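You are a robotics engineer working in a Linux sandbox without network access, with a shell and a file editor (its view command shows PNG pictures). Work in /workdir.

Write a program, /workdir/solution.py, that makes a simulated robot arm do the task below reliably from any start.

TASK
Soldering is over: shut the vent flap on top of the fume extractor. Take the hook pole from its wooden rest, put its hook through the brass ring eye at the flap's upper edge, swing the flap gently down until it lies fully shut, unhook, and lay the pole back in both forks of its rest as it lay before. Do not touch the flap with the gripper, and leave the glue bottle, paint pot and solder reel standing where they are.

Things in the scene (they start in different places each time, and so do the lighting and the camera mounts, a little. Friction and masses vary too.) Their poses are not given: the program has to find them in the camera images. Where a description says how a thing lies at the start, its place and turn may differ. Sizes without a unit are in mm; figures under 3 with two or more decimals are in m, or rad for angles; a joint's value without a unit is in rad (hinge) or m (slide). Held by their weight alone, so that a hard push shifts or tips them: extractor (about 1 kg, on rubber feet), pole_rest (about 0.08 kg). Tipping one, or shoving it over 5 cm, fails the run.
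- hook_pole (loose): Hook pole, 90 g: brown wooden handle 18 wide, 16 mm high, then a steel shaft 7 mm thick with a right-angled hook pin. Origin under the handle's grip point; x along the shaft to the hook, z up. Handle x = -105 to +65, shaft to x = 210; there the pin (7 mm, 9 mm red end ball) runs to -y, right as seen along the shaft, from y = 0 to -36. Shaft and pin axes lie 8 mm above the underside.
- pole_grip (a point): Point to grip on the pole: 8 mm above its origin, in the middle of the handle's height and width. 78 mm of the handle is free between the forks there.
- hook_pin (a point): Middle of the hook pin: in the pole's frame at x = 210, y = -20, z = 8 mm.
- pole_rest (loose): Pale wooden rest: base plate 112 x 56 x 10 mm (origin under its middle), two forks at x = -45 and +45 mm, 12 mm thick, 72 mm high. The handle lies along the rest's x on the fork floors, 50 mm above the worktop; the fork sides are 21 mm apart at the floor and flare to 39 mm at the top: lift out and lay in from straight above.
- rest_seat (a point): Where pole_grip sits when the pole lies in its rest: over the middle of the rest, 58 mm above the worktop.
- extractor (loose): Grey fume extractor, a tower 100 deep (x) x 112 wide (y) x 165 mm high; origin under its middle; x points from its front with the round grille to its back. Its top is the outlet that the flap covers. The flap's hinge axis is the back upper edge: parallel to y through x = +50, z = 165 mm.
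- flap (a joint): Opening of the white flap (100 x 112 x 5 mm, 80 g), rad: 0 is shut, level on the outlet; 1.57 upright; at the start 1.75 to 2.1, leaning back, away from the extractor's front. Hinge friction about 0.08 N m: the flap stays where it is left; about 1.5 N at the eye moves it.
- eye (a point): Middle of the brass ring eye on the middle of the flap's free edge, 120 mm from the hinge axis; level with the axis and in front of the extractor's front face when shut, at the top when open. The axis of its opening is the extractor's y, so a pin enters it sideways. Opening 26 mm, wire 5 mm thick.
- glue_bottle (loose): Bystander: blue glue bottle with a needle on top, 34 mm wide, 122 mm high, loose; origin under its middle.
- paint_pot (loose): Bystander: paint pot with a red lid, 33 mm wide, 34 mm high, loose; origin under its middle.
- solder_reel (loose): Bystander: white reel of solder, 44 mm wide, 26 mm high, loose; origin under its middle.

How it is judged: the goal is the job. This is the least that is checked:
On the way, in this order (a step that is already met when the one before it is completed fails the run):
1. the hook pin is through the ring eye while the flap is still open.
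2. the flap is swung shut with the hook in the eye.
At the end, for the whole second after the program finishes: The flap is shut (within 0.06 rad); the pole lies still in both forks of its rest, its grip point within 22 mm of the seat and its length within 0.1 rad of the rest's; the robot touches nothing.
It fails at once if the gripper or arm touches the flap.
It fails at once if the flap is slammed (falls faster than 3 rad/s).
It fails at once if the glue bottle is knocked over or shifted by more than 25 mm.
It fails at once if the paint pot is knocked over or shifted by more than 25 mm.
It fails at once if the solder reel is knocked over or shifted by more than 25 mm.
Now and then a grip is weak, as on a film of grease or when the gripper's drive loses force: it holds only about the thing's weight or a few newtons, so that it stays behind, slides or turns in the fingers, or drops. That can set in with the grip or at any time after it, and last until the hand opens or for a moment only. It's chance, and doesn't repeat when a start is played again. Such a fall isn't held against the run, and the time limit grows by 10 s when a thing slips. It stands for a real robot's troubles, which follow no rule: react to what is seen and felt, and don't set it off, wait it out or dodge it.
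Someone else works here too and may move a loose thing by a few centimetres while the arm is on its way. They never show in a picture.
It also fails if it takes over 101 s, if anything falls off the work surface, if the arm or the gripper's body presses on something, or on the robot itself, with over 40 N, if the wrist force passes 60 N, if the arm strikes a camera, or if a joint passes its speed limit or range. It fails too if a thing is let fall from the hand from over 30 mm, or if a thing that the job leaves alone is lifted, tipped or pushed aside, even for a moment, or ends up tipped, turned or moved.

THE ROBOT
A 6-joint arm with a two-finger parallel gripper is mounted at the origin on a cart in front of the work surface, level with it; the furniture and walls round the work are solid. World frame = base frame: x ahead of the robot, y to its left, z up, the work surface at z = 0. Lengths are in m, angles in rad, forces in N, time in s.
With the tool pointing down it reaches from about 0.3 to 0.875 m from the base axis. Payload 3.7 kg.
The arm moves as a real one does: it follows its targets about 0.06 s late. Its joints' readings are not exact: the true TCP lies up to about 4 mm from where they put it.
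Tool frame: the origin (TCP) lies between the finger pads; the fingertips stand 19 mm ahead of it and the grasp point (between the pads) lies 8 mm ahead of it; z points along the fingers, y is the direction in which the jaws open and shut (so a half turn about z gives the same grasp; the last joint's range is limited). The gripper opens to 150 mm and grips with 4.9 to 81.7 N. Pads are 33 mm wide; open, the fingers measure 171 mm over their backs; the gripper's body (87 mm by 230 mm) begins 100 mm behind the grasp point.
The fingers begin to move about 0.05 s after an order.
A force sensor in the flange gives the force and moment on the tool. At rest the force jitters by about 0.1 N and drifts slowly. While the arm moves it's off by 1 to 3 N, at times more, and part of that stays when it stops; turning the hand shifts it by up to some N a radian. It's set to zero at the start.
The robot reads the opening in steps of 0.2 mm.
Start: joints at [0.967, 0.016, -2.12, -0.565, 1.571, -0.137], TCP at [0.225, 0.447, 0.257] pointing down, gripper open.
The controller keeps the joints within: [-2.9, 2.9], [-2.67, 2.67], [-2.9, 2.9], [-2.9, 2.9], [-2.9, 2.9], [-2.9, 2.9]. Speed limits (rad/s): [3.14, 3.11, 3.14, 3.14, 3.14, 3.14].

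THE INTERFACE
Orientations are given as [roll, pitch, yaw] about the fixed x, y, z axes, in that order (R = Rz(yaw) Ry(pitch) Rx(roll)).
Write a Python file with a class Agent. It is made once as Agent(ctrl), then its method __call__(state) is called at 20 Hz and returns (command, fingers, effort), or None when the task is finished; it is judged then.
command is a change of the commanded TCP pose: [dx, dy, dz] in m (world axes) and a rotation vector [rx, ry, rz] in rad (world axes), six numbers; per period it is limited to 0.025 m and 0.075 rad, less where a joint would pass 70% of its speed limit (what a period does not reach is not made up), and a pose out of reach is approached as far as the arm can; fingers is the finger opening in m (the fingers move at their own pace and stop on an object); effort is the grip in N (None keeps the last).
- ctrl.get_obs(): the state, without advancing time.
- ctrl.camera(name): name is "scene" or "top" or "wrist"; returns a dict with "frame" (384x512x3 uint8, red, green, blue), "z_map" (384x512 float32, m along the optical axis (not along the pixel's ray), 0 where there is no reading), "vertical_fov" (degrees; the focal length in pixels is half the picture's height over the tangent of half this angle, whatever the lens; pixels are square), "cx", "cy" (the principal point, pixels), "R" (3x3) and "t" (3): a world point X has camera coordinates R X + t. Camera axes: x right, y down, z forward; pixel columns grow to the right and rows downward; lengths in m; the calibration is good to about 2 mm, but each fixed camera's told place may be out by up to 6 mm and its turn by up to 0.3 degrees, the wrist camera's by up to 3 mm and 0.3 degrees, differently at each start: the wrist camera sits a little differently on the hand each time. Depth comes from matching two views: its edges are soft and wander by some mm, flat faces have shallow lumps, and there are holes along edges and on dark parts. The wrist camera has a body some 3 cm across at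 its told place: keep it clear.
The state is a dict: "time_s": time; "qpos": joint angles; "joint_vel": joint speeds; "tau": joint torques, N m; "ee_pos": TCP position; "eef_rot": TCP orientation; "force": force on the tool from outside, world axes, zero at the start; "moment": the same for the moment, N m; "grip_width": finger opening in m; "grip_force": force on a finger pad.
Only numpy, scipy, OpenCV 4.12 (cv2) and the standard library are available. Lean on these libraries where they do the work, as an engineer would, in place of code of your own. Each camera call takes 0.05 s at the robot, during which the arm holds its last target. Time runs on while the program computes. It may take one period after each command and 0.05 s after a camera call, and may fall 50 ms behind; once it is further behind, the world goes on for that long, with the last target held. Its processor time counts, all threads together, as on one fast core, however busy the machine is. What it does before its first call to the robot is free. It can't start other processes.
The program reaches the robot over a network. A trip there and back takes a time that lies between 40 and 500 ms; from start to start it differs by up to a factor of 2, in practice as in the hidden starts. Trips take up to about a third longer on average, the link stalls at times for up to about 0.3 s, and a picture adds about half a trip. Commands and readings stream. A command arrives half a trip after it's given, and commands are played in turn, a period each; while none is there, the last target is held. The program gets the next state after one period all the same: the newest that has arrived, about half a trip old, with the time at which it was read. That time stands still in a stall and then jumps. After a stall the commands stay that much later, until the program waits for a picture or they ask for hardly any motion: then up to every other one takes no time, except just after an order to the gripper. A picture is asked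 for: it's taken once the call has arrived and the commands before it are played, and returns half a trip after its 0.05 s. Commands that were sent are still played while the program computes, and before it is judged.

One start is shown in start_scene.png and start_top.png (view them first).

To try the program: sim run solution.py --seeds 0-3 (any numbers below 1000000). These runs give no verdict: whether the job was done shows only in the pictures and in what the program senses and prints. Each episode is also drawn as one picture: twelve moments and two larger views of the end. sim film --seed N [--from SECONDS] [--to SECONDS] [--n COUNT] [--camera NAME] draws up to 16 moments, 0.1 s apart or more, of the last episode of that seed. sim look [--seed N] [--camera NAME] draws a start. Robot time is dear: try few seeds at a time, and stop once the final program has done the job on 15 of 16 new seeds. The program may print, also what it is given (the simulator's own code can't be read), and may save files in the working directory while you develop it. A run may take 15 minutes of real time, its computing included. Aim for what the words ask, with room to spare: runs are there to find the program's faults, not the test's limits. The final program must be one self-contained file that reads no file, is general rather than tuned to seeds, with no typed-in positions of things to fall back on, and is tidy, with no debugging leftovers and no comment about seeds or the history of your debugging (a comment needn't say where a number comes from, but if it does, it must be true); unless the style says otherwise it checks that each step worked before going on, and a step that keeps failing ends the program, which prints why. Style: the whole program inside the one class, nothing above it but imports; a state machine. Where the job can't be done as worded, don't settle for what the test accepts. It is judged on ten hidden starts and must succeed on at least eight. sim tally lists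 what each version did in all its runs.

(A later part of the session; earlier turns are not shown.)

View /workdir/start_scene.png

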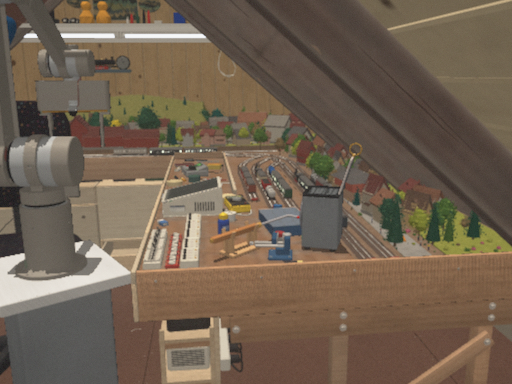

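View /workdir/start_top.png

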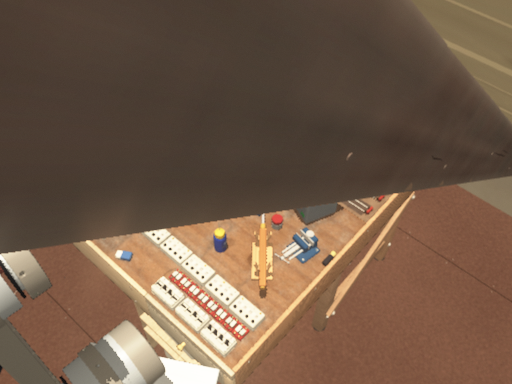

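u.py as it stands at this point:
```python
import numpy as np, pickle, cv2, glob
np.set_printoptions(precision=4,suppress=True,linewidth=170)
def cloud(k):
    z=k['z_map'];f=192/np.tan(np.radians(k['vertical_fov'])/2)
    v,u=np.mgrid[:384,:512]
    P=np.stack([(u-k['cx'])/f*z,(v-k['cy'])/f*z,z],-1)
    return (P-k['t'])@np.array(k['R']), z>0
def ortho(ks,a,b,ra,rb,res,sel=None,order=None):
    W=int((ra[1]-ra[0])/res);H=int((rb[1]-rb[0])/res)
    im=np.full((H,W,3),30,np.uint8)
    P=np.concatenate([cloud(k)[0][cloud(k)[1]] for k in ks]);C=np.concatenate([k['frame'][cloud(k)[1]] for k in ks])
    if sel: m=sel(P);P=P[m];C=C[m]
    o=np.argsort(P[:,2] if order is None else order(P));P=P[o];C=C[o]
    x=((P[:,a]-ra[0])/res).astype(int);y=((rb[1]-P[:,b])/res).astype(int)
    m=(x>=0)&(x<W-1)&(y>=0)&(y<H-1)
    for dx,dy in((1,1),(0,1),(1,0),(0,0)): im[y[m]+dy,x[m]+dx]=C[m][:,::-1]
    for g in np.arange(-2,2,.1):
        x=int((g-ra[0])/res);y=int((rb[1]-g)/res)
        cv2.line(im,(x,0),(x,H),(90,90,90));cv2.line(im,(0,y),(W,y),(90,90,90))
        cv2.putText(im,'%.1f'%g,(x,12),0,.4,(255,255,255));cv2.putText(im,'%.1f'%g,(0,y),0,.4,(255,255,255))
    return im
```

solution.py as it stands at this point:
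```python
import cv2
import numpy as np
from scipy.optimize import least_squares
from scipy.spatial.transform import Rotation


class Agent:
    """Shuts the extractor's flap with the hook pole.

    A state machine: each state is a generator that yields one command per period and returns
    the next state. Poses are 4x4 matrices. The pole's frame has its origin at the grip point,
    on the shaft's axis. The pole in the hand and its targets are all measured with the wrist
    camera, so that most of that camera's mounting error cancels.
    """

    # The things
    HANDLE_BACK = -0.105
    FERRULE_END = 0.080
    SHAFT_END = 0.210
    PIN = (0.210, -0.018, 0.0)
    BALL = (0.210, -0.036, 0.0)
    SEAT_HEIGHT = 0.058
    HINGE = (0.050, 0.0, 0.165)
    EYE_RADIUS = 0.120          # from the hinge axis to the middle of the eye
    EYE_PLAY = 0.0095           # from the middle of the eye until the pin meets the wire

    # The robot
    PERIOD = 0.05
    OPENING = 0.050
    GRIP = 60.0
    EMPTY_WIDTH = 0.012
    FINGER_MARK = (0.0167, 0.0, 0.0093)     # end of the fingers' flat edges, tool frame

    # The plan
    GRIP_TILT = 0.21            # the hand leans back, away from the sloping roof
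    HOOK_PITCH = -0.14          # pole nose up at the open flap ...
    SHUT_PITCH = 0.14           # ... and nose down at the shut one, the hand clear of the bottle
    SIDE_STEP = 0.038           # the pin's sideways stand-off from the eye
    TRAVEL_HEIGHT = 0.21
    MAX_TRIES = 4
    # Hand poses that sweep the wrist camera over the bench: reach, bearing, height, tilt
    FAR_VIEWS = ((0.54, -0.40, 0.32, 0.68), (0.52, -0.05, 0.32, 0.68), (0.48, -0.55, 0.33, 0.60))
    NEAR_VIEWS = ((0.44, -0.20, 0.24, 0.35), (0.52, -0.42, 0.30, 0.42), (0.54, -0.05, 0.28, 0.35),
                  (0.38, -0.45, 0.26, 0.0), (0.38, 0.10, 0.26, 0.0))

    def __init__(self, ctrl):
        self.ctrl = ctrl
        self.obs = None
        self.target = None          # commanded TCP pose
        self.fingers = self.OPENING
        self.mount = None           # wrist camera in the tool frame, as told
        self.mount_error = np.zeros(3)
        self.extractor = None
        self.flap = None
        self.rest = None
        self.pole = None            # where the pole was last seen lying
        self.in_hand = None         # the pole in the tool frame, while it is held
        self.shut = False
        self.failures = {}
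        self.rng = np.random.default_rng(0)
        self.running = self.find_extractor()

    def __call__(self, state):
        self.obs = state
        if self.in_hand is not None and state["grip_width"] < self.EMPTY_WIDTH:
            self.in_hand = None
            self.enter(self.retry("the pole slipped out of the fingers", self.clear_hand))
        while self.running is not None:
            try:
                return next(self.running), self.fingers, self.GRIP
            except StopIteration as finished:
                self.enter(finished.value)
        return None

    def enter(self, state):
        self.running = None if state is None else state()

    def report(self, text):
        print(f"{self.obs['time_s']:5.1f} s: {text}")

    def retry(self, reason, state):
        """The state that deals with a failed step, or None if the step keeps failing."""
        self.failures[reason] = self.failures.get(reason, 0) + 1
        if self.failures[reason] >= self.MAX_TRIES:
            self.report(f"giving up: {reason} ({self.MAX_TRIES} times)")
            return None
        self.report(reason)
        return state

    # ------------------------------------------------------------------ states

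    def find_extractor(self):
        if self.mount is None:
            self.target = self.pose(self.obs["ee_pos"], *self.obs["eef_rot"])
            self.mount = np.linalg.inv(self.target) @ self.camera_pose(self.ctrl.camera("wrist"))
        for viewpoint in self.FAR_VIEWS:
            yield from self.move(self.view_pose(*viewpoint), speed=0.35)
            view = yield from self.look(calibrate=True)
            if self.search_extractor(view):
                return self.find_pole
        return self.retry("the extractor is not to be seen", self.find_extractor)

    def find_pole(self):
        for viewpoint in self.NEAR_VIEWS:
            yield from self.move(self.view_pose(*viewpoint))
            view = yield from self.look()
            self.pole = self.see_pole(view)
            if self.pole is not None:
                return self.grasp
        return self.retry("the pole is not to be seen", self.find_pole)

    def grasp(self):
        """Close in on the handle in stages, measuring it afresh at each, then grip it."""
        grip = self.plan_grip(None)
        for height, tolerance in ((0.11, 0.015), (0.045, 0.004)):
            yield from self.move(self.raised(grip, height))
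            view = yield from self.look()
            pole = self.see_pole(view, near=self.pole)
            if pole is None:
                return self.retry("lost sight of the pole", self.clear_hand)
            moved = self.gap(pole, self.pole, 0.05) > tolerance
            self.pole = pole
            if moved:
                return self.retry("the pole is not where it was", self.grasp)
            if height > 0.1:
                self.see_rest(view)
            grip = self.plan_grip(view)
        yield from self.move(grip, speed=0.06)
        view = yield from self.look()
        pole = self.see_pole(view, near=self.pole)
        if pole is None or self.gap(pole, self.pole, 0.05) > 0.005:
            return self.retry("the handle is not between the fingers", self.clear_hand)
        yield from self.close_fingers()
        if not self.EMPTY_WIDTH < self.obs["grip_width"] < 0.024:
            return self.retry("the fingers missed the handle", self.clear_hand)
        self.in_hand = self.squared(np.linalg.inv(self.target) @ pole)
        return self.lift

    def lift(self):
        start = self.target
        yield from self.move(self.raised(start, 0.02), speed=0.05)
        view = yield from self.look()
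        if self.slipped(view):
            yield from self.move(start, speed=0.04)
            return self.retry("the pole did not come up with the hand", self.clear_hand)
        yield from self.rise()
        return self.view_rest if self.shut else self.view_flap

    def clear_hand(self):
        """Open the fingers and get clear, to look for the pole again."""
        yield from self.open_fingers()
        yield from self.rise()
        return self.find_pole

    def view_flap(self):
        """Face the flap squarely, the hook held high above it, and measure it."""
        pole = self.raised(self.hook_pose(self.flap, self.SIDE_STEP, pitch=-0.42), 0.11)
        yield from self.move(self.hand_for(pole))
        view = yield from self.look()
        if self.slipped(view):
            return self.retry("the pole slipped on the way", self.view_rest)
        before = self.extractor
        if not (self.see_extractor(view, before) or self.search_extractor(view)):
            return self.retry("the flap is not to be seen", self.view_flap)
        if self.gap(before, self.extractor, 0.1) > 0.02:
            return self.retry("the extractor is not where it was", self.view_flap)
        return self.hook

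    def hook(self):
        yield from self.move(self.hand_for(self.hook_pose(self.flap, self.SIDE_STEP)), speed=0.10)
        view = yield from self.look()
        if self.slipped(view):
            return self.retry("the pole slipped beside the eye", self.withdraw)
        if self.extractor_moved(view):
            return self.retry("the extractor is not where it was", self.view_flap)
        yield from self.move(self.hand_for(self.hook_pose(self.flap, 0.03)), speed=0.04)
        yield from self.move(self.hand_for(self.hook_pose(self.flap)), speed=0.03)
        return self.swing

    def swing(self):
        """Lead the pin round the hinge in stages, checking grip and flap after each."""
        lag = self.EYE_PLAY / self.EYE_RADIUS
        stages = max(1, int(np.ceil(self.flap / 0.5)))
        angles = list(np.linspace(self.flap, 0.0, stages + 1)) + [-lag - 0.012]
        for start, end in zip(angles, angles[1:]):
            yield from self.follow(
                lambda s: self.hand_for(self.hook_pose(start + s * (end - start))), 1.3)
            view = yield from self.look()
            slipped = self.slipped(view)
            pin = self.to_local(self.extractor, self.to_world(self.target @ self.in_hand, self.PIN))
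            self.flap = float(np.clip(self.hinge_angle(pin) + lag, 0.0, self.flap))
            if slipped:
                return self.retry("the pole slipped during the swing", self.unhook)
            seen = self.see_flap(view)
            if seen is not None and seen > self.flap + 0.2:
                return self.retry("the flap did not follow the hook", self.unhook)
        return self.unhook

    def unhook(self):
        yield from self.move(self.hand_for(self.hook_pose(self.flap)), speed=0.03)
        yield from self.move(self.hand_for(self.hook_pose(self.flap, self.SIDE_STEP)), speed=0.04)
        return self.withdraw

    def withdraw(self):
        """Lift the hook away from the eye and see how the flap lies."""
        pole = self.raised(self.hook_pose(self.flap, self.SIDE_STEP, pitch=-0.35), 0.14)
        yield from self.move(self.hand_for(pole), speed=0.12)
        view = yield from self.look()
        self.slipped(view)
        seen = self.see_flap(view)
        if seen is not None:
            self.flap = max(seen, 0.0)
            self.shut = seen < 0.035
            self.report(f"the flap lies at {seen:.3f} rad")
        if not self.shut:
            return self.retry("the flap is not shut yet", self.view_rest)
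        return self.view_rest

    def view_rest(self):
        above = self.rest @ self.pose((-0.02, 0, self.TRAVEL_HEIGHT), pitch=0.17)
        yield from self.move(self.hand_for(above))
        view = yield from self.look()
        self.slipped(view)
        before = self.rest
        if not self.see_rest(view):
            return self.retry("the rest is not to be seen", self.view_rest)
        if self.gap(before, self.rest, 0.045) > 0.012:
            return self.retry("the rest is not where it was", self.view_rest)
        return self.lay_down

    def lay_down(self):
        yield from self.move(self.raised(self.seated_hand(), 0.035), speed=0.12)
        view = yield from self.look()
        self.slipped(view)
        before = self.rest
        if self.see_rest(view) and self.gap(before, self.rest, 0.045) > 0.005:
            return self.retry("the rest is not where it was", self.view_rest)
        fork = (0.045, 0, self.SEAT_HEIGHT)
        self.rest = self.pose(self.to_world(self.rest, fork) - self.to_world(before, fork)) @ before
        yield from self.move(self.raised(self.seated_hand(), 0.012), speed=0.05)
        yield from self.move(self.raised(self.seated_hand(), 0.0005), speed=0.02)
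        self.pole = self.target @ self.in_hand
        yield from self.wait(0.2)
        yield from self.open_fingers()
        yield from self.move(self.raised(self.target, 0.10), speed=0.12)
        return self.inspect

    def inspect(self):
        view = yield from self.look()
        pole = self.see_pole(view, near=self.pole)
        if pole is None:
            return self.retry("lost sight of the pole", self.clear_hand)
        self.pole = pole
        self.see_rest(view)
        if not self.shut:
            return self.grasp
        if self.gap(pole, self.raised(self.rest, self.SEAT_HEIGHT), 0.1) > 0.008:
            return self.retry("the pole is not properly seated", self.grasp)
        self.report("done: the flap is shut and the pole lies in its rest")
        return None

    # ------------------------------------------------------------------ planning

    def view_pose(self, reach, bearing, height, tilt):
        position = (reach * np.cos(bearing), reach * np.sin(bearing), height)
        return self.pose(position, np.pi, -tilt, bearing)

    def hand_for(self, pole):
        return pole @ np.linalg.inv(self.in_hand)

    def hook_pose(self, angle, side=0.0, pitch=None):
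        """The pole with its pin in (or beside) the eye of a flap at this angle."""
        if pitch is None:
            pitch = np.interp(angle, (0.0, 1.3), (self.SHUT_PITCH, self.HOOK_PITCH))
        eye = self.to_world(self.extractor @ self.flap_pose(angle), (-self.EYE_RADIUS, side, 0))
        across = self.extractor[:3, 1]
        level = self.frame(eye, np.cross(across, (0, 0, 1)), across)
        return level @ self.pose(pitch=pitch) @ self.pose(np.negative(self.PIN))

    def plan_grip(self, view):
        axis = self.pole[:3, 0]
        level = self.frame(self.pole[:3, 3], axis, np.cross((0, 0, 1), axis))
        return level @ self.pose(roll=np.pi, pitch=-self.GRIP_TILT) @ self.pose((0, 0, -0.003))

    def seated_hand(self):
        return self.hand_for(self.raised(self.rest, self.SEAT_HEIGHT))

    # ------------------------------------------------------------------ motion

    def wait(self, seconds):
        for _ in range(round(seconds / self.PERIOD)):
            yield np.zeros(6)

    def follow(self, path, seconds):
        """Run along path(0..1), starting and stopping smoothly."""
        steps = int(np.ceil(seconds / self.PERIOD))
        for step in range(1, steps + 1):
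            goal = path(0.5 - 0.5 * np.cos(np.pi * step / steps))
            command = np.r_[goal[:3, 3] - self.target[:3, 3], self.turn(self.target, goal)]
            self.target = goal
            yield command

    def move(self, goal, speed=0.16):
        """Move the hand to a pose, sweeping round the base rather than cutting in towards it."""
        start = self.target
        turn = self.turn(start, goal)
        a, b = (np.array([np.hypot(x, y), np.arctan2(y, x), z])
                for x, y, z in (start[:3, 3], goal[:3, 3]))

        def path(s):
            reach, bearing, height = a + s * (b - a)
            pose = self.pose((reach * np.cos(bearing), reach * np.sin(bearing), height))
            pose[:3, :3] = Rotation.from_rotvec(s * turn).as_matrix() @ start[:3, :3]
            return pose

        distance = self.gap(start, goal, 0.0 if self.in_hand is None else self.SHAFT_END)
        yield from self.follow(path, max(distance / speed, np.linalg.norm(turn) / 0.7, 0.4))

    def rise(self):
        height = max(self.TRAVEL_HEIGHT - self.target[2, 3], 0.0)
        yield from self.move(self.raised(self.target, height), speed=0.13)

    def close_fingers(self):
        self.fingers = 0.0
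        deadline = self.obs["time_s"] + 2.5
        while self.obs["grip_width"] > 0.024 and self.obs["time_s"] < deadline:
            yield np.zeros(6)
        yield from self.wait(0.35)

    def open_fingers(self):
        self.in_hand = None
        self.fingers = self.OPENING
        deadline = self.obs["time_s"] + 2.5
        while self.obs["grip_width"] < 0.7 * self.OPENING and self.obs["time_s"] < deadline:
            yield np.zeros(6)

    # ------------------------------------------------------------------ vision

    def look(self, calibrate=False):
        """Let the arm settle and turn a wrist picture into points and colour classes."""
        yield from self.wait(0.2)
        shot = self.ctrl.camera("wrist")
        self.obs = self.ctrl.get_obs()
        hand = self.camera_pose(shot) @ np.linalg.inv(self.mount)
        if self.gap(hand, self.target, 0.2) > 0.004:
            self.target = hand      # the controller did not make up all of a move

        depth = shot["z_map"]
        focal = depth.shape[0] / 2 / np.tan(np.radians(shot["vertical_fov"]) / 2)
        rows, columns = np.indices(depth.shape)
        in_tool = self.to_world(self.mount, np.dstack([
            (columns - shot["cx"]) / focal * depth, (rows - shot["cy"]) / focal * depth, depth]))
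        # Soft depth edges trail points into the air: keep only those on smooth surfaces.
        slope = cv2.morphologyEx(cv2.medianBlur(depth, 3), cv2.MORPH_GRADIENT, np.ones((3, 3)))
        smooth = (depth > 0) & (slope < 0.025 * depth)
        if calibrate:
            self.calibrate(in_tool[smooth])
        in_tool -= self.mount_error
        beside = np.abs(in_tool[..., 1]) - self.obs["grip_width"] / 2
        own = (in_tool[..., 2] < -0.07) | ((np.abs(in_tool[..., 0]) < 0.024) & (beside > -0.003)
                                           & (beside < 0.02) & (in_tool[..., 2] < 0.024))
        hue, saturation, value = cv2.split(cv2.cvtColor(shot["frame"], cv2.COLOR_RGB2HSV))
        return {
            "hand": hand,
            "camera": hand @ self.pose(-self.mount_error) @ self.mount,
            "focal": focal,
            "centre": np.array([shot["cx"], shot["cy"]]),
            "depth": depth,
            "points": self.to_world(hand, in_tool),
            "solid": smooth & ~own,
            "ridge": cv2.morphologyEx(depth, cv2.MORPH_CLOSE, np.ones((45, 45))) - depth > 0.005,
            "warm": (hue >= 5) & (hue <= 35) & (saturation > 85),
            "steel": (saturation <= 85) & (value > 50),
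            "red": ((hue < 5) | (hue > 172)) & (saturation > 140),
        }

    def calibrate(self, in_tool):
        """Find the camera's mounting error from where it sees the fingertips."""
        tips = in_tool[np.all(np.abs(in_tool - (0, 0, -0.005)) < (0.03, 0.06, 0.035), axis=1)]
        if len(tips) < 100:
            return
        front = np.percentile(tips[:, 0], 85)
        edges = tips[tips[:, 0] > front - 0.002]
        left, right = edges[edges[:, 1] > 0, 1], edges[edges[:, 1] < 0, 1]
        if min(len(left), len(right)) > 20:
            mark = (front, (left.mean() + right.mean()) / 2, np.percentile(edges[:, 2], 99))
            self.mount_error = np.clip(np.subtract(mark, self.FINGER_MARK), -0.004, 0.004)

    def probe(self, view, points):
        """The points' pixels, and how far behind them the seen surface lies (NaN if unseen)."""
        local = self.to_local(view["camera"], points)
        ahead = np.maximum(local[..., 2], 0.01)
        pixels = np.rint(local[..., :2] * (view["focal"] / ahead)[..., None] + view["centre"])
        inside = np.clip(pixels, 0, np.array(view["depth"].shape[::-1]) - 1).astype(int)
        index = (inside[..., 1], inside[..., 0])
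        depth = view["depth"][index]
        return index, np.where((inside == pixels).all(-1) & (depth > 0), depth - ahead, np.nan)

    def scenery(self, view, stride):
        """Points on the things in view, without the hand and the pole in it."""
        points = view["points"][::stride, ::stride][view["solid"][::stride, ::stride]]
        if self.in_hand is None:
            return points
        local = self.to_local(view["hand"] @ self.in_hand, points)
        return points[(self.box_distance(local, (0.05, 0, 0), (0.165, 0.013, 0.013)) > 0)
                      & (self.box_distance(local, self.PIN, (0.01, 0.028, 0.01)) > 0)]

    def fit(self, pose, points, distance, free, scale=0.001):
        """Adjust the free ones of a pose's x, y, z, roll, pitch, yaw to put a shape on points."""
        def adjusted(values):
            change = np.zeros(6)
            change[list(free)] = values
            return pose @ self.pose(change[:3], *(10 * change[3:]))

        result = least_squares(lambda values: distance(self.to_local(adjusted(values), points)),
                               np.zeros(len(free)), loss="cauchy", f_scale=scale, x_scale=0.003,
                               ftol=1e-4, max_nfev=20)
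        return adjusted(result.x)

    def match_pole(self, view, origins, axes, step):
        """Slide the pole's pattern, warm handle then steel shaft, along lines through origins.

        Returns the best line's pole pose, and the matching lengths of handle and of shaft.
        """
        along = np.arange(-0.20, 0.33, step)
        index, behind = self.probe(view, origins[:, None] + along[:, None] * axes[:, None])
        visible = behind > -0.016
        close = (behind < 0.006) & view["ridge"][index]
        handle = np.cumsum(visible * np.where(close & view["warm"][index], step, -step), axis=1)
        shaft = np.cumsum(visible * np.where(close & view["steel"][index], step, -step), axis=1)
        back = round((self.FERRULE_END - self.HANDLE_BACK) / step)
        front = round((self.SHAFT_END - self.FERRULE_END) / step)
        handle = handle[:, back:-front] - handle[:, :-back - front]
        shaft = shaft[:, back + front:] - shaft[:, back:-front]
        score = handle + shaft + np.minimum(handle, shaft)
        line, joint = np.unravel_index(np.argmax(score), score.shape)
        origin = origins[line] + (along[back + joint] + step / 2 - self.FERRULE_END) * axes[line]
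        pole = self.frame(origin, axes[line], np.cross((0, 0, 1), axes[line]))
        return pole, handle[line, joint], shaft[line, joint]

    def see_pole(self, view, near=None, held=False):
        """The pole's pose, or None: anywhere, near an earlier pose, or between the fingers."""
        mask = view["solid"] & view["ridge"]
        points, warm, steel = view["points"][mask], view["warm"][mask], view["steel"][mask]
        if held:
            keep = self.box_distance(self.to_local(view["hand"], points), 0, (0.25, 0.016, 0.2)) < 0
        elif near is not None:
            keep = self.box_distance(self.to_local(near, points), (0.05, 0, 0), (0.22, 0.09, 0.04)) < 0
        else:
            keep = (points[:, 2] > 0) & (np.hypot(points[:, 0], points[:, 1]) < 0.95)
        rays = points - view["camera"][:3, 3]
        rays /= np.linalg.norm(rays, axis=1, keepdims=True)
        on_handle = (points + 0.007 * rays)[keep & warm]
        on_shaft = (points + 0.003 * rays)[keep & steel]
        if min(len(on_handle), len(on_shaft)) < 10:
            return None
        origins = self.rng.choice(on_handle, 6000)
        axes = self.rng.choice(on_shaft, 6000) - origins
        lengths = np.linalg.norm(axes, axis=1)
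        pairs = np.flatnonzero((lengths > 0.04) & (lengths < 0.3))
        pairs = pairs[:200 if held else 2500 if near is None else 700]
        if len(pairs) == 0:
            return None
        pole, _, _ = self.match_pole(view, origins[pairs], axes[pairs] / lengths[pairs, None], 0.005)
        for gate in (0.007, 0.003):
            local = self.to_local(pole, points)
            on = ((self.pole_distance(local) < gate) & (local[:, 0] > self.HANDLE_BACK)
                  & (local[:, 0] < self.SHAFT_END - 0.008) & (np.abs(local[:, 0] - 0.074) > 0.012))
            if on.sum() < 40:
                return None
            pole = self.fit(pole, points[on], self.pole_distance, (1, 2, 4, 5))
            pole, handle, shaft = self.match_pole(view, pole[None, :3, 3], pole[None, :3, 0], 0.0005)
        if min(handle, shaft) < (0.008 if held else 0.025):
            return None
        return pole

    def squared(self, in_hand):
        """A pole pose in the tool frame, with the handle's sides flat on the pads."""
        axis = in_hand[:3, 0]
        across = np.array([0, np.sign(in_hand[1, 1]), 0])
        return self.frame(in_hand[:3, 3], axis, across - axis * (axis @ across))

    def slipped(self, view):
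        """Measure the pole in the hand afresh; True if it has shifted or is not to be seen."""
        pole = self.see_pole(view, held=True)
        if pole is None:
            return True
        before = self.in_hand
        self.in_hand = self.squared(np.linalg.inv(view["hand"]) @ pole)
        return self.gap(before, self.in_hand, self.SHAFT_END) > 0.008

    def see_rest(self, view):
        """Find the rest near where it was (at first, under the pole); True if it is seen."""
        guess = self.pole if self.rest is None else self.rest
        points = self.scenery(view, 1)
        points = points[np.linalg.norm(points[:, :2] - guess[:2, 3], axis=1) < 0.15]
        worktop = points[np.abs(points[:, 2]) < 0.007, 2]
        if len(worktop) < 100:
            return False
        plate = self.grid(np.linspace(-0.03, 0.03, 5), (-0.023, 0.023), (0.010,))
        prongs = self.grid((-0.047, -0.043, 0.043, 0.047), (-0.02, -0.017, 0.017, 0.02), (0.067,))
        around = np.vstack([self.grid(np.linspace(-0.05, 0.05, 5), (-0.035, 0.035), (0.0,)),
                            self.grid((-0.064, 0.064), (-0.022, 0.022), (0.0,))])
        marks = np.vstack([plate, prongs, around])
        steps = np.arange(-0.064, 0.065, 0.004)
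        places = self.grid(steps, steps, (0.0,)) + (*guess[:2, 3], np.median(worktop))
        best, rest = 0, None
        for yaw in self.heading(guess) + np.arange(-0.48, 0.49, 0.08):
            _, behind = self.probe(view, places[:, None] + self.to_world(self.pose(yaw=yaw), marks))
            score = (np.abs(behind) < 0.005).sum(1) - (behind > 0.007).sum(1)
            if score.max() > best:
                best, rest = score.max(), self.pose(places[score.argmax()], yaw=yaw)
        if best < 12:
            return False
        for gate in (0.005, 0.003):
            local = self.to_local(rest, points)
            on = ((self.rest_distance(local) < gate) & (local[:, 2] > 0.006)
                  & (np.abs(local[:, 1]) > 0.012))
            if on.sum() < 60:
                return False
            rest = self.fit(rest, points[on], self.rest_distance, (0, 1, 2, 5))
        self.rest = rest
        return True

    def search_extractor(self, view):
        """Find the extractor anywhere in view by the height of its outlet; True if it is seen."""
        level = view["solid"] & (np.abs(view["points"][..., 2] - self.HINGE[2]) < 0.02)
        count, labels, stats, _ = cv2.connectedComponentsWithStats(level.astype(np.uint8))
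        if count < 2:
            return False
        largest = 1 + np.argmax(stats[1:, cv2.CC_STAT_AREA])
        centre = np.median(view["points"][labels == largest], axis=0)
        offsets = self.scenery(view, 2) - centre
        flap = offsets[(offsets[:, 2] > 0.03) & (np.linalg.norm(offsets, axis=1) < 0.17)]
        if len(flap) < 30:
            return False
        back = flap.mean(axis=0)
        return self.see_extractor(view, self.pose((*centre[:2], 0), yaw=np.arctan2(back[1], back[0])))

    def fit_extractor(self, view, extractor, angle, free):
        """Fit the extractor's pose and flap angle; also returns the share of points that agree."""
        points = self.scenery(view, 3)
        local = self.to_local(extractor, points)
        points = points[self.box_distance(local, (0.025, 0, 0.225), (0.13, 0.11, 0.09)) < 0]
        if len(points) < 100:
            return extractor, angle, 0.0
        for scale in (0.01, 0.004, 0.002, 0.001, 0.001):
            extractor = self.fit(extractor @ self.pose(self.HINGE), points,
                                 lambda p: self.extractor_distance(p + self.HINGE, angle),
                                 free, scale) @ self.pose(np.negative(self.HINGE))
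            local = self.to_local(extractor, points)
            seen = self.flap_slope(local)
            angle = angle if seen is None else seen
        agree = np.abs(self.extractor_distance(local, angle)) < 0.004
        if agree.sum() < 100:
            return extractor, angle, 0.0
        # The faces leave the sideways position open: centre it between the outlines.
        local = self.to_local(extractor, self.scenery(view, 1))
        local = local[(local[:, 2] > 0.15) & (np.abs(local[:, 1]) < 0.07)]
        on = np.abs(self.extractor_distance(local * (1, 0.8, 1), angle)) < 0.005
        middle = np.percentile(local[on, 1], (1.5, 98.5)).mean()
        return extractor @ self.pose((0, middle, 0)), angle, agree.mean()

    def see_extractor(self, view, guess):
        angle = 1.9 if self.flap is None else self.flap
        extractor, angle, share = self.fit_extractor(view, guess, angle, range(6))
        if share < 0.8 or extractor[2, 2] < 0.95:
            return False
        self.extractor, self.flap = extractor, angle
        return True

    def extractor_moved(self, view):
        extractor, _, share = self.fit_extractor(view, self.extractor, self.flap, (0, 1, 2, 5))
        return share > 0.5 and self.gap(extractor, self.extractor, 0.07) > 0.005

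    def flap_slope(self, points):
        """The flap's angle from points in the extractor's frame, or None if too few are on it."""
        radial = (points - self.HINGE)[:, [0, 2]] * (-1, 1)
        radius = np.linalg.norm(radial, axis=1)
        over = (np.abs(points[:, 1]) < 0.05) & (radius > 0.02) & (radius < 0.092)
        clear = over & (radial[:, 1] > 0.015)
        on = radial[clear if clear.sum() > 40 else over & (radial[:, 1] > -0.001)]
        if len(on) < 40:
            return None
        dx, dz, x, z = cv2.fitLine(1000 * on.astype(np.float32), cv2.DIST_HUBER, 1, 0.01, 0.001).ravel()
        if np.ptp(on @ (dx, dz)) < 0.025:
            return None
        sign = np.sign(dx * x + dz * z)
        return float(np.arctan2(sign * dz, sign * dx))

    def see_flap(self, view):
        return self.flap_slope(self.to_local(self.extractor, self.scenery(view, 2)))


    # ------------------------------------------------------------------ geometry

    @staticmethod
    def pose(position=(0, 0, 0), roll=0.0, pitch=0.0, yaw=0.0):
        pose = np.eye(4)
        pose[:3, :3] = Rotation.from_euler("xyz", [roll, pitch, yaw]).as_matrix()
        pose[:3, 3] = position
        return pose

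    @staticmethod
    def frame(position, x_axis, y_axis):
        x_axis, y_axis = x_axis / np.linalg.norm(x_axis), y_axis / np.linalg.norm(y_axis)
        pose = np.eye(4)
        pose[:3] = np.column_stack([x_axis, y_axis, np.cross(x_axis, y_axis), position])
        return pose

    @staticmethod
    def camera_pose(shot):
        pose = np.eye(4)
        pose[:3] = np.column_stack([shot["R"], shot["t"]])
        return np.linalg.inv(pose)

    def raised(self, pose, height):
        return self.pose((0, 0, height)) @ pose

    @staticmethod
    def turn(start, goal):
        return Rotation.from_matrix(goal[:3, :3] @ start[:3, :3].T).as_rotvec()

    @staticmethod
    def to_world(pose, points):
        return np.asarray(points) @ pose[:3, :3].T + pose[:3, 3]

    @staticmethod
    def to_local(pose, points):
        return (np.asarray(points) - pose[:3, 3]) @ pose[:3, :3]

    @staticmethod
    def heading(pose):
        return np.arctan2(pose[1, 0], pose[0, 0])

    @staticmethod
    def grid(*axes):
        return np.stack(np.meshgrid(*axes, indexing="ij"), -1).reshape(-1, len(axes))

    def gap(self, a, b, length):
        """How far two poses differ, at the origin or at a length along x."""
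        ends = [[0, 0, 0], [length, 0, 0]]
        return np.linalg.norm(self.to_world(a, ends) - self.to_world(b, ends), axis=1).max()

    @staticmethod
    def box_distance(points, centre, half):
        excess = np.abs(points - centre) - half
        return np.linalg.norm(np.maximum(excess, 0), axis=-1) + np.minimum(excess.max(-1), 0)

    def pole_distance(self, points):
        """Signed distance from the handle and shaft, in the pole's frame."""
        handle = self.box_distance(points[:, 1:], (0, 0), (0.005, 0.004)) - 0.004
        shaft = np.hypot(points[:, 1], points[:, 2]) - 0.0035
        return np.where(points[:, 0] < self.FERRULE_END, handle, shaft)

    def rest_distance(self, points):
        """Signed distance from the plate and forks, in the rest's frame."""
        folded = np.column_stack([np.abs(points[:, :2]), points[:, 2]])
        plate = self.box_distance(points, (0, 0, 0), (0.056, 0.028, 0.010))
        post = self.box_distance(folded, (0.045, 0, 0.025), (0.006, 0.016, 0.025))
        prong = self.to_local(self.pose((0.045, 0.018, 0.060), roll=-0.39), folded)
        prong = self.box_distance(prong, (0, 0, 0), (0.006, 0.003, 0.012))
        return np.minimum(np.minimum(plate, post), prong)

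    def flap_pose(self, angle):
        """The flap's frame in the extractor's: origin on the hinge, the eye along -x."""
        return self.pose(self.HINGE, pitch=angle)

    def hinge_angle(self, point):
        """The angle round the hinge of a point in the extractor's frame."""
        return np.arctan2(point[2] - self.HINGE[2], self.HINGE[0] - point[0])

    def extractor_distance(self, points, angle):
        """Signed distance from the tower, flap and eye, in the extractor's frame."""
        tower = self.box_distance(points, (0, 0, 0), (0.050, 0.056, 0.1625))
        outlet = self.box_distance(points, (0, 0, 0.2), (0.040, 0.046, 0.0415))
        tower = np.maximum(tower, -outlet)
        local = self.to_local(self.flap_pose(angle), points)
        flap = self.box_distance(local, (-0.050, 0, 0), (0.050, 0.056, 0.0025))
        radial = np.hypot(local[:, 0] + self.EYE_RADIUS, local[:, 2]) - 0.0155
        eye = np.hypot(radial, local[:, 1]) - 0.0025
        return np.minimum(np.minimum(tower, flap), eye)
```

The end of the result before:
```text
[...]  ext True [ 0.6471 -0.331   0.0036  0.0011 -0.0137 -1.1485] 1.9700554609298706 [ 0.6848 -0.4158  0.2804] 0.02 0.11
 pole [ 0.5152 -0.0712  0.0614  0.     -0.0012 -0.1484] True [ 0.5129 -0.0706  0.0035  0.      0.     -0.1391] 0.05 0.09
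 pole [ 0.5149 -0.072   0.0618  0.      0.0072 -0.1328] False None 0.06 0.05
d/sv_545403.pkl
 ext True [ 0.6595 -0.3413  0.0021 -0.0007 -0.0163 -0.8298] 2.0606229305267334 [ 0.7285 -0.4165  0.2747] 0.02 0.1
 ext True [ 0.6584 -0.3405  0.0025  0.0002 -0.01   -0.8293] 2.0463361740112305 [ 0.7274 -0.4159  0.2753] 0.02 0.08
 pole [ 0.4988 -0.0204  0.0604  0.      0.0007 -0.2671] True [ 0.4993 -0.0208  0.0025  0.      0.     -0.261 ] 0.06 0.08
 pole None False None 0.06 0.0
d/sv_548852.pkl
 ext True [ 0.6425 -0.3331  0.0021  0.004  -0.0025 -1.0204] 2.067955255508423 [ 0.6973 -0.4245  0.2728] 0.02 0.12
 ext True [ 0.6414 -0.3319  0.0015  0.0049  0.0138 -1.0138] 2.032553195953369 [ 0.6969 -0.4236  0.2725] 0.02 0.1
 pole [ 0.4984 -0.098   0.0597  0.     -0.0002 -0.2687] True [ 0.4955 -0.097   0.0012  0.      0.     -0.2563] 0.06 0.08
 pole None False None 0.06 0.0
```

```bash
cd /workdir; python3 - <<'E'
s=open('solution.py').read()
s=s.replace('''            return None
        return pole

    def squared''','''            return None
        # The colour changes on the pole's surface, not on its axis: take out the parallax.
        ray = (self.FERRULE_END, 0, 0) - self.to_local(pole, view["camera"][:3, 3])
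        return pole @ self.pose((-0.005 * ray[0] / np.hypot(ray[1], ray[2]), 0, 0))

    def squared''')
open('solution.py','w').write(s)
E
cat > wrap.txt <<'E'

import pickle
np.set_printoptions(precision=4,suppress=True,linewidth=170)
def _s(T): return None if T is None else np.r_[T[:3,3],Rotation.from_matrix(T[:3,:3]).as_euler('xyz')]
Base=Agent
class Agent(Base):
    def __init__(s,c):
        s.D=[];s.L=[];s.name=''
        class P:
            def camera(_,n):
                k=c.camera(n);k['st']=c.get_obs();k['name']=s.name
                k['mem']={a:getattr(s,a) for a in('extractor','flap','rest','pole','in_hand','mount','mount_error')};s.D.append(k);return k
            def get_obs(_): return c.get_obs()
        Base.__init__(s,P())
    def __call__(s,st):
        try: r=Base.__call__(s,st)
        except Exception:
            import traceback;print(traceback.format_exc());r=None
        s.L.append((st,s.name,s.target))
        if r is None or (st['time_s']>99.5 and not hasattr(s,'dumped')):
            s.dumped=1;n='/workdir/d/run_%d.pkl'%int(abs(s.L[0][0]['tau'][1])*1e6%1e5);pickle.dump((s.D,s.L),open(n,'wb'));print(n)
        return r if r is None else s.inject(st,r)
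    def inject(s,st,r): return r
    def enter(s,f):
        s.name=f.__name__ if f else '';s.t0=s.obs['time_s']
        if V: s.report('> '+s.name)
        Base.enter(s,f)
    def slipped(s,v):
        r=Base.slipped(s,v)
        if V or r: print('   held',r,s.in_hand[:3,3],s.to_world(s.in_hand,s.PIN),'w %.4f %.1f'%(s.obs['grip_width'],s.obs['grip_force']),'F',(s.obs['force']@s.target[:3,:3]).round(1),(s.obs['moment']@s.target[:3,:3]).round(2))
        return r
    def see_pole(s,v,near=None,held=False):
        r=Base.see_pole(s,v,near,held)
        if (V and not held) or r is None: print('   pole',_s(r))
        return r
    def see_rest(s,v,*a,**k):
        r=Base.see_rest(s,v,*a,**k)
        if V: print('   rest',r,_s(s.rest))
        return r
    def see_flap(s,v):
        r=Base.see_flap(s,v)
        if V: print('   flap',r,s.flap)
        return r
    def fit_extractor(s,*a):
        r=Base.fit_extractor(s,*a)
        if V: print('   ext',_s(r[0]),np.array(r[1:]),s.to_world(r[0]@s.flap_pose(r[1]),(-.12,0,0)))
        return r
E
cat > dev.sh <<'E'
(cat solution.py; echo "V=${V:-1}"; cat wrap.txt $INJ) > dev.py; sim run dev.py --seeds $1
E
cat > sheet.py <<'E'
from u import *
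import sys
D,L=pickle.load(open('d/run_%s.pkl'%sys.argv[1],'rb'));o=[]
for i,k in enumerate(D):
    im=cv2.resize(k['frame'][:320,:,::-1],(384,240),interpolation=3);cv2.putText(im,'%d %s %.1f'%(i,k['name'],k['st']['time_s']),(3,232),0,.55,(0,255,0),2);o.append(im)
o=o[int(sys.argv[2]) if len(sys.argv)>2 else 1:][:35]
while len(o)%5:o.append(o[0]*0)
cv2.imwrite('o.png',np.vstack([np.hstack(o[i:i+5]) for i in range(0,len(o),5)]))
E
sh dev.sh 0-1
```

```text
seed 0: stopped at 111.01 s: out of time (111.01 s, 3.63 s of it while the program computed)
  peaks (forces smoothed over 0.04 s; joint_speed as a share of its limit): {'wrist_N': 4.66, 'joint_speed': 0.47}
  printed:
       ext [ 0.663  -0.3323  0.0047 -0.1126  0.1236 -1.1646] [2.0635 0.9836] [ 0.7459 -0.4481  0.2585]
      3.6 s: > find_pole
       pole [ 0.4807 -0.1059  0.0619  0.     -0.0018  0.0271]
      5.5 s: > grasp
       pole [ 0.4861 -0.1072  0.0621  0.     -0.0022  0.0204]
       rest True [ 0.4873 -0.108   0.0042  0.      0.      0.0218]
       pole [ 0.4858 -0.1078  0.0621  0.     -0.0019  0.0153]
       pole [ 0.4861 -0.1087  0.0621  0.     -0.0021  0.023 ]
     11.1 s: > lift
       held False [ 0.0004 -0.0002  0.0027] [0.2058 0.0174 0.0464] w 0.0178 35.7 F [6.3 6.1 1. ] [-0.21 -0.06  0.07]
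     13.4 s: > view_flap
       held False [0.0003 0.0008 0.0028] [0.2058 0.017  0.0464] w 0.0178 35.7 F [13.8  3.1  5.9] [-0.   -0.32  0.14]
       ext [ 0.6556 -0.334   0.0057 -0.1195  0.1346 -1.1596] [2.0506 0.9856] [ 0.7414 -0.4499  0.2587]
     16.4 s: > hook
       held False [-0.0001  0.0003  0.0027] [0.2055 0.017  0.0464] w 0.0178 35.7 F [15.8  2.4  4. ] [0.04 0.08 0.15]
       ext [ 0.6595 -0.3328  0.0055 -0.1203  0.134  -1.1652] [2.0522 0.985 ] [ 0.7449 -0.4491  0.2584]
     20.0 s: > swing
       held False [0.0002 0.0003 0.0031] [0.2047 0.0173 0.051 ] w 0.0178 35.7 F [15.6  2.2  4.3] [0.08 0.09 0.13]
       flap 1.9033184051513672 1.7351891779649853
       held False [0.0004 0.0005 0.0033] [0.2046 0.0168 0.0528] w 0.0178 35.7 F [15.7  2.4  5.1] [0.03 0.08 0.16]
       flap None 1.3110831735201862
       held False [0.0005 0.0003 0.0034] [0.2047 0.0172 0.0528] w 0.0178 35.7 F [15.9  3.   4.2] [0.03 0.19 0.15]
       flap None 0.8998238885395751
       held False [0.0004 0.0006 0.0033] [0.2047 0.0168 0.0528] w 0.0178 35.7 F [16.1  2.3  3.1] [0.07 0.32 0.16]
       flap None 0.4893246094032515
       held False [0.0006 0.0005 0.0034] [0.2048 0.0169 0.0528] w 0.0178 35.7 F [16.2  2.6  1.7] [0.05 0.44 0.15]
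       flap None 0.07960098358924377
       held False [0.0003 0.0004 0.0032] [0.2045 0.0169 0.0528] w 0.0178 35.7 F [16.3  2.8  1.7] [0.04 0.43 0.16]
       flap None 0.0
     33.1 s: > unhook
     34.5 s: > withdraw
       held False [0.0004 0.0004 0.0033] [0.2046 0.017  0.0527] w 0.0178 35.7 F [14.1  1.8  6.1] [ 0.02 -0.27  0.15]
       flap None 0.0
     36.5 s: the flap is not shut yet
     36.5 s: > view_rest
       held False [ 0.0005 -0.0002  0.0033] [0.2047 0.0171 0.0528] w 0.0178 35.7 F [7.3 6.3 1. ] [-0.23  0.16  0.08]
       rest True [ 0.4857 -0.106   0.0043  0.      0.     -0.0069]
     39.2 s: > lay_down
       held False [ 0.0003 -0.0006  0.0033] [0.2044 0.0179 0.0526] w 0.0178 35.7 F [6.9 6.2 0.9] [-0.23 -0.08  0.07]
       rest True [ 0.4849 -0.1056  0.0043  0.      0.     -0.0307]
     44.0 s: > inspect
       pole [ 0.4847 -0.1062  0.0621  0.     -0.0013  0.0028]
       rest True [ 0.4853 -0.1076  0.0042  0.      0.      0.0186]
     44.8 s: > grasp
       pole [ 0.4843 -0.1062  0.0622  0.     -0.0019  0.0059]
       rest True [ 0.4858 -0.1074  0.0042  0.      0.      0.0166]
       pole [ 0.4852 -0.1061  0.0621 -0.     -0.0022 -0.0038]
       pole [ 0.4846 -0.1068  0.0621 -0.     -0.0024 -0.0012]
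     50.1 s: > lift
       held False [-0.0004 -0.0003  0.0026] [0.205  0.0173 0.0463] w 0.0178 60.0 F [6.9 6.1 1. ] [-0.23 -0.03  0.08]
     52.4 s: > view_flap
       held False [-0.0004  0.0008  0.0027] [0.2052 0.0164 0.0463] w 0.0178 60.0 F [13.8  3.   5.8] [ 0.   -0.31  0.14]
       ext [ 0.6662 -0.3289  0.0037 -0.1125  0.1471 -1.1692] [0.     0.9842] [ 0.6656 -0.28    0.1761]
     54.9 s: > hook
       held False [-0.0004  0.0004  0.0027] [0.2051 0.0169 0.0464] w 0.0178 60.0 F [16.3  3.3  1.7] [0.03 0.47 0.16]
       ext [ 0.6662 -0.3289  0.0037 -0.1125  0.1471 -1.1692] [0. 0.] [ 0.6656 -0.28    0.1761]
     58.3 s: > swing
       held False [-0.0005  0.0004  0.0027] [0.205  0.017  0.0463] w 0.0178 60.0 F [15.7  1.9  2.4] [0.08 0.46 0.14]
       flap None 0.0
       held False [-0.0007  0.0006  0.0026] [0.2049 0.017  0.0462] w 0.0178 60.0 F [15.9  2.4  1.6] [0.05 0.47 0.16]
       flap None 0.0
     62.6 s: > unhook
     64.0 s: > withdraw
       held False [-0.0006  0.0007  0.0026] [0.205  0.0166 0.0462] w 0.0178 60.0 F [14.4  2.3  5.4] [ 0.02 -0.23  0.14]
       flap None 0.0
     66.0 s: the flap is not shut yet
     66.0 s: > view_rest
       held False [-0.0003  0.      0.0026] [0.2052 0.0172 0.0463] w 0.0178 60.0 F [7.6 6.8 1.3] [-0.24  0.21  0.09]
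       rest True [ 0.4858 -0.105   0.0042  0.      0.     -0.0258]
     68.6 s: > lay_down
       held False [-0.0003 -0.0004  0.0026] [0.2051 0.0175 0.0464] w 0.0178 60.0 F [7.4 6.1 0.6] [-0.23 -0.04  0.08]
       rest True [ 0.4863 -0.1048  0.0042  0.      0.     -0.0469]
     73.5 s: > inspect
       pole [ 0.4857 -0.1042  0.0621  0.     -0.0012 -0.0275]
       rest True [ 0.4855 -0.1063  0.0042  0.      0.     -0.0056]
     74.3 s: > grasp
       pole [ 0.4863 -0.1043  0.0621  0.     -0.0011 -0.026 ]
       rest True [ 0.4869 -0.1061  0.0042  0.      0.     -0.0032]
       pole [ 0.4862 -0.105   0.0621 -0.     -0.0022 -0.0283]
       pole [ 0.4861 -0.1051  0.0621  0.     -0.002  -0.0303]
     80.0 s: > lift
       held False [-0.0007 -0.0002  0.0047] [0.2049 0.0169 0.048 ] w 0.0178 60.0 F [7.4 6.4 0.8] [-0.23 -0.04  0.1 ]
     82.2 s: > view_flap
       held False [-0.0006  0.0006  0.0048] [0.2051 0.0166 0.0481] w 0.0178 60.0 F [14.3  3.2  5.6] [-0.01 -0.3   0.15]
       ext [ 0.661  -0.3321  0.0042 -0.113   0.1416 -1.1653] [0.     0.9793] [ 0.6599 -0.2823  0.1764]
     84.8 s: > hook
       held False [-0.0005  0.0006  0.0048] [0.2052 0.0168 0.0481] w 0.0178 60.0 F [16.4  2.7  2. ] [0.04 0.49 0.16]
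       ext [ 0.661  -0.3321  0.0042 -0.113   0.1416 -1.1653] [0. 0.] [ 0.6599 -0.2823  0.1764]
     88.4 s: > swing
       held False [-0.0004  0.0005  0.0048] [0.2053 0.0167 0.048 ] w 0.0178 60.0 F [16.1  2.   2.4] [0.04 0.48 0.15]
       flap None 0.0
       held False [-0.0003  0.0004  0.0048] [0.2053 0.0174 0.0482] w 0.0178 60.0 F [15.9  2.3  2.1] [0.07 0.47 0.16]
       flap None 0.0
     92.8 s: > unhook
     94.3 s: > withdraw
       held False [-0.0005  0.0006  0.0048] [0.2052 0.0162 0.048 ] w 0.0178 60.0 F [14.3  2.6  5.4] [ 0.02 -0.22  0.14]
       flap None 0.0
     96.1 s: the flap is not shut yet
     96.1 s: > view_rest
       held False [-0.0006 -0.0002  0.0047] [0.2049 0.0169 0.0481] w 0.0178 60.0 F [7.7 6.4 1. ] [-0.22  0.21  0.1 ]
       rest True [ 0.4855 -0.1038  0.0042  0.      0.     -0.0325]
     98.8 s: > lay_down
    /workdir/d/run_76651.pkl
       held False [-0.0007 -0.0002  0.0047] [0.2048 0.0177 0.048 ] w 0.0178 60.0 F [6.9 6.1 0.6] [-0.21 -0.03  0.08]
       rest True [ 0.4854 -0.1032  0.0043  0.      0.     -0.076 ]
    103.7 s: > inspect
       pole [ 0.4856 -0.1037  0.0621 -0.     -0.0018 -0.0325]
       rest True [ 0.4871 -0.1052  0.0041  0.      0.     -0.0173]
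    104.5 s: > grasp
       pole [ 0.4854 -0.1045  0.0621 -0.     -0.0019 -0.0287]
       rest True [ 0.4871 -0.1054  0.0042  0.      0.     -0.013 ]
       pole [ 0.4849 -0.1042  0.0621 -0.     -0.0018 -0.032 ]
       pole [ 0.4855 -0.1043  0.0621  0.     -0.0024 -0.0372]
    109.9 s: > lift
seed 1: ran (67.44 s, 2.43 s of it while the program computed)
  peaks (forces smoothed over 0.04 s; joint_speed as a share of its limit): {'wrist_N': 8.03, 'joint_speed': 0.46}
  printed:
       ext [ 0.6414 -0.3334  0.0028  0.0022 -0.0005 -1.0201] [2.0607 0.9916] [ 0.6965 -0.4244  0.2737]
      3.4 s: > find_pole
       pole [ 0.4912 -0.0954  0.061   0.     -0.0011 -0.2618]
      5.3 s: > grasp
       pole [ 0.4956 -0.098   0.0618  0.     -0.0005 -0.2664]
       rest True [ 0.4957 -0.0983  0.0034  0.      0.     -0.2641]
       pole [ 0.4952 -0.0985  0.0624  0.     -0.0011 -0.2626]
       pole [ 0.4949 -0.0981  0.0628 -0.     -0.0013 -0.2653]
     10.4 s: > lift
       held False [-0.     -0.0003  0.002 ] [0.2054 0.0172 0.0457] w 0.0178 60.0 F [-8.3  1.7  0.1] [-0.04 -0.3   0.07]
     12.6 s: > view_flap
       held False [-0.0001 -0.0005  0.002 ] [0.2052 0.0178 0.0457] w 0.0178 60.0 F [-11.3   6.1  -3.8] [-0.06 -0.77  0.14]
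       ext [ 0.6411 -0.3332  0.003   0.0031 -0.0043 -1.0167] [2.0698 0.9955] [ 0.6963 -0.424   0.2738]
     15.1 s: > hook
       held False [-0.0002 -0.0001  0.002 ] [0.2052 0.0176 0.0458] w 0.0178 60.0 F [-10.3   6.2  -1.9] [-0.05 -0.46  0.13]
       ext [ 0.6418 -0.3341  0.0038  0.0031 -0.0043 -1.0172] [2.0636 0.9958] [ 0.6966 -0.4244  0.275 ]
     18.6 s: > swing
       pole None
       held True [-0.0002 -0.0001  0.002 ] [0.2052 0.0176 0.0458] w 0.0178 60.0 F [-9.5  6.3 -0.6] [-0.02 -0.34  0.12]
     20.6 s: the pole slipped during the swing
     20.6 s: > unhook
     22.0 s: > withdraw
       held False [ 0.     -0.0003  0.002 ] [0.2055 0.0175 0.0457] w 0.0178 60.0 F [-11.4   5.6  -3.1] [-0.05 -0.69  0.12]
       flap 1.7253652811050415 1.7349871317545567
     23.9 s: the flap lies at 1.725 rad
     23.9 s: the flap is not shut yet
     23.9 s: > view_rest
       held False [ 0.0001 -0.0006  0.0021] [0.2054 0.018  0.0457] w 0.0178 60.0 F [-7.2  1.7  0.9] [-0.02 -0.08  0.06]
       rest True [ 0.4956 -0.0965  0.0029  0.      0.     -0.2813]
     26.6 s: > lay_down
       held False [-0.0001 -0.0002  0.002 ] [0.2053 0.0177 0.0457] w 0.0178 60.0 F [-8.6  2.  -0.1] [-0.04 -0.31  0.06]
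       rest True [ 0.4968 -0.0978  0.0043  0.      0.     -0.2891]
     31.3 s: > inspect
       pole [ 0.4972 -0.0973  0.0619  0.     -0.001  -0.2839]
       rest True [ 0.494  -0.0976  0.0035  0.      0.     -0.2636]
     32.0 s: > grasp
       pole [ 0.4976 -0.097   0.0618  0.     -0.0004 -0.283 ]
       rest True [ 0.4949 -0.0977  0.0034  0.      0.     -0.2712]
       pole [ 0.4971 -0.0974  0.0624  0.     -0.0008 -0.2801]
       pole [ 0.4971 -0.0975  0.0629  0.     -0.001  -0.2838]
     36.9 s: > lift
       held False [ 0.0006 -0.0003  0.0022] [0.206  0.0168 0.046 ] w 0.0178 60.0 F [-8.6  1.3  0.1] [-0.02 -0.3   0.07]
     38.9 s: > view_flap
       held False [ 0.0008 -0.0005  0.0023] [0.2062 0.0171 0.0459] w 0.0178 60.0 F [-11.1   6.1  -4.5] [-0.07 -0.76  0.13]
       ext [ 0.6425 -0.3326  0.0027  0.0061 -0.0008 -1.019 ] [1.7177 0.994 ] [ 0.6763 -0.3909  0.2865]
     41.5 s: > hook
       held False [ 0.0008 -0.0003  0.0023] [0.2063 0.0163 0.0459] w 0.0178 60.0 F [-10.4   6.1  -2.1] [-0.06 -0.46  0.13]
       ext [ 0.6432 -0.3338  0.0035  0.0061 -0.0008 -1.0171] [1.7014 0.9951] [ 0.6761 -0.3903  0.2876]
     45.0 s: > swing
       held False [ 0.0007 -0.0003  0.0023] [0.2062 0.0168 0.0458] w 0.0178 60.0 F [-9.3  5.8 -1.8] [-0.06 -0.26  0.12]
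       flap None 1.3662807382124678
       held False [ 0.0005 -0.0002  0.0023] [0.206  0.0172 0.0457] w 0.0178 60.0 F [-9.5  5.8 -1.2] [-0.06 -0.18  0.13]
       flap None 0.9372283755388582
       held False [ 0.0003 -0.0004  0.0022] [0.2058 0.0173 0.0457] w 0.0178 60.0 F [-8.9  5.8 -1.3] [-0.06 -0.11  0.13]
       flap None 0.507644599229677
       held False [ 0.0004 -0.0006  0.0022] [0.2058 0.0175 0.0457] w 0.0178 60.0 F [-9.2  6.2 -0.2] [-0.07 -0.05  0.15]
       flap None 0.07928259420509645
       held False [ 0.0004 -0.0005  0.0022] [0.2064 0.0171 0.0428] w 0.0178 60.0 F [-7.9  5.3 -4.4] [-0.01  1.24  0.01]
       flap None 0.012316970326977247
     55.1 s: > unhook
     56.5 s: > withdraw
       held False [ 0.0012 -0.0004  0.0022] [0.2072 0.0174 0.0429] w 0.0178 60.0 F [-11.3   6.   -3.2] [-0.07 -0.7   0.16]
       flap -0.015688186511397362 0.012316970326977247
     58.3 s: the flap lies at -0.016 rad
     58.3 s: > view_rest
       held False [ 0.0013 -0.0005  0.0023] [0.2073 0.0171 0.043 ] w 0.0178 60.0 F [-7.6  1.9  0.7] [-0.01 -0.07  0.07]
       rest True [ 0.4956 -0.0965  0.003   0.      0.     -0.293 ]
     60.4 s: > lay_down
       held False [ 0.001  -0.0005  0.0022] [0.2071 0.0168 0.0428] w 0.0178 60.0 F [-8.4  1.5 -0.1] [-0.03 -0.28  0.07]
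       rest True [ 0.4951 -0.0966  0.0042  0.      0.     -0.3007]
     65.0 s: > inspect
       pole [ 0.4952 -0.0968  0.0619  0.     -0.0004 -0.2922]
       rest True [ 0.4937 -0.097   0.0034  0.      0.     -0.2734]
     65.7 s: done: the flap is shut and the pole lies in its rest
     65.7 s: > 
    /workdir/d/run_91576.pkl
seed 0 drawn, picture: /workdir/pics/film_9_0.png
seed 1 drawn, picture: /workdir/pics/film_9_1.png
2 run
```

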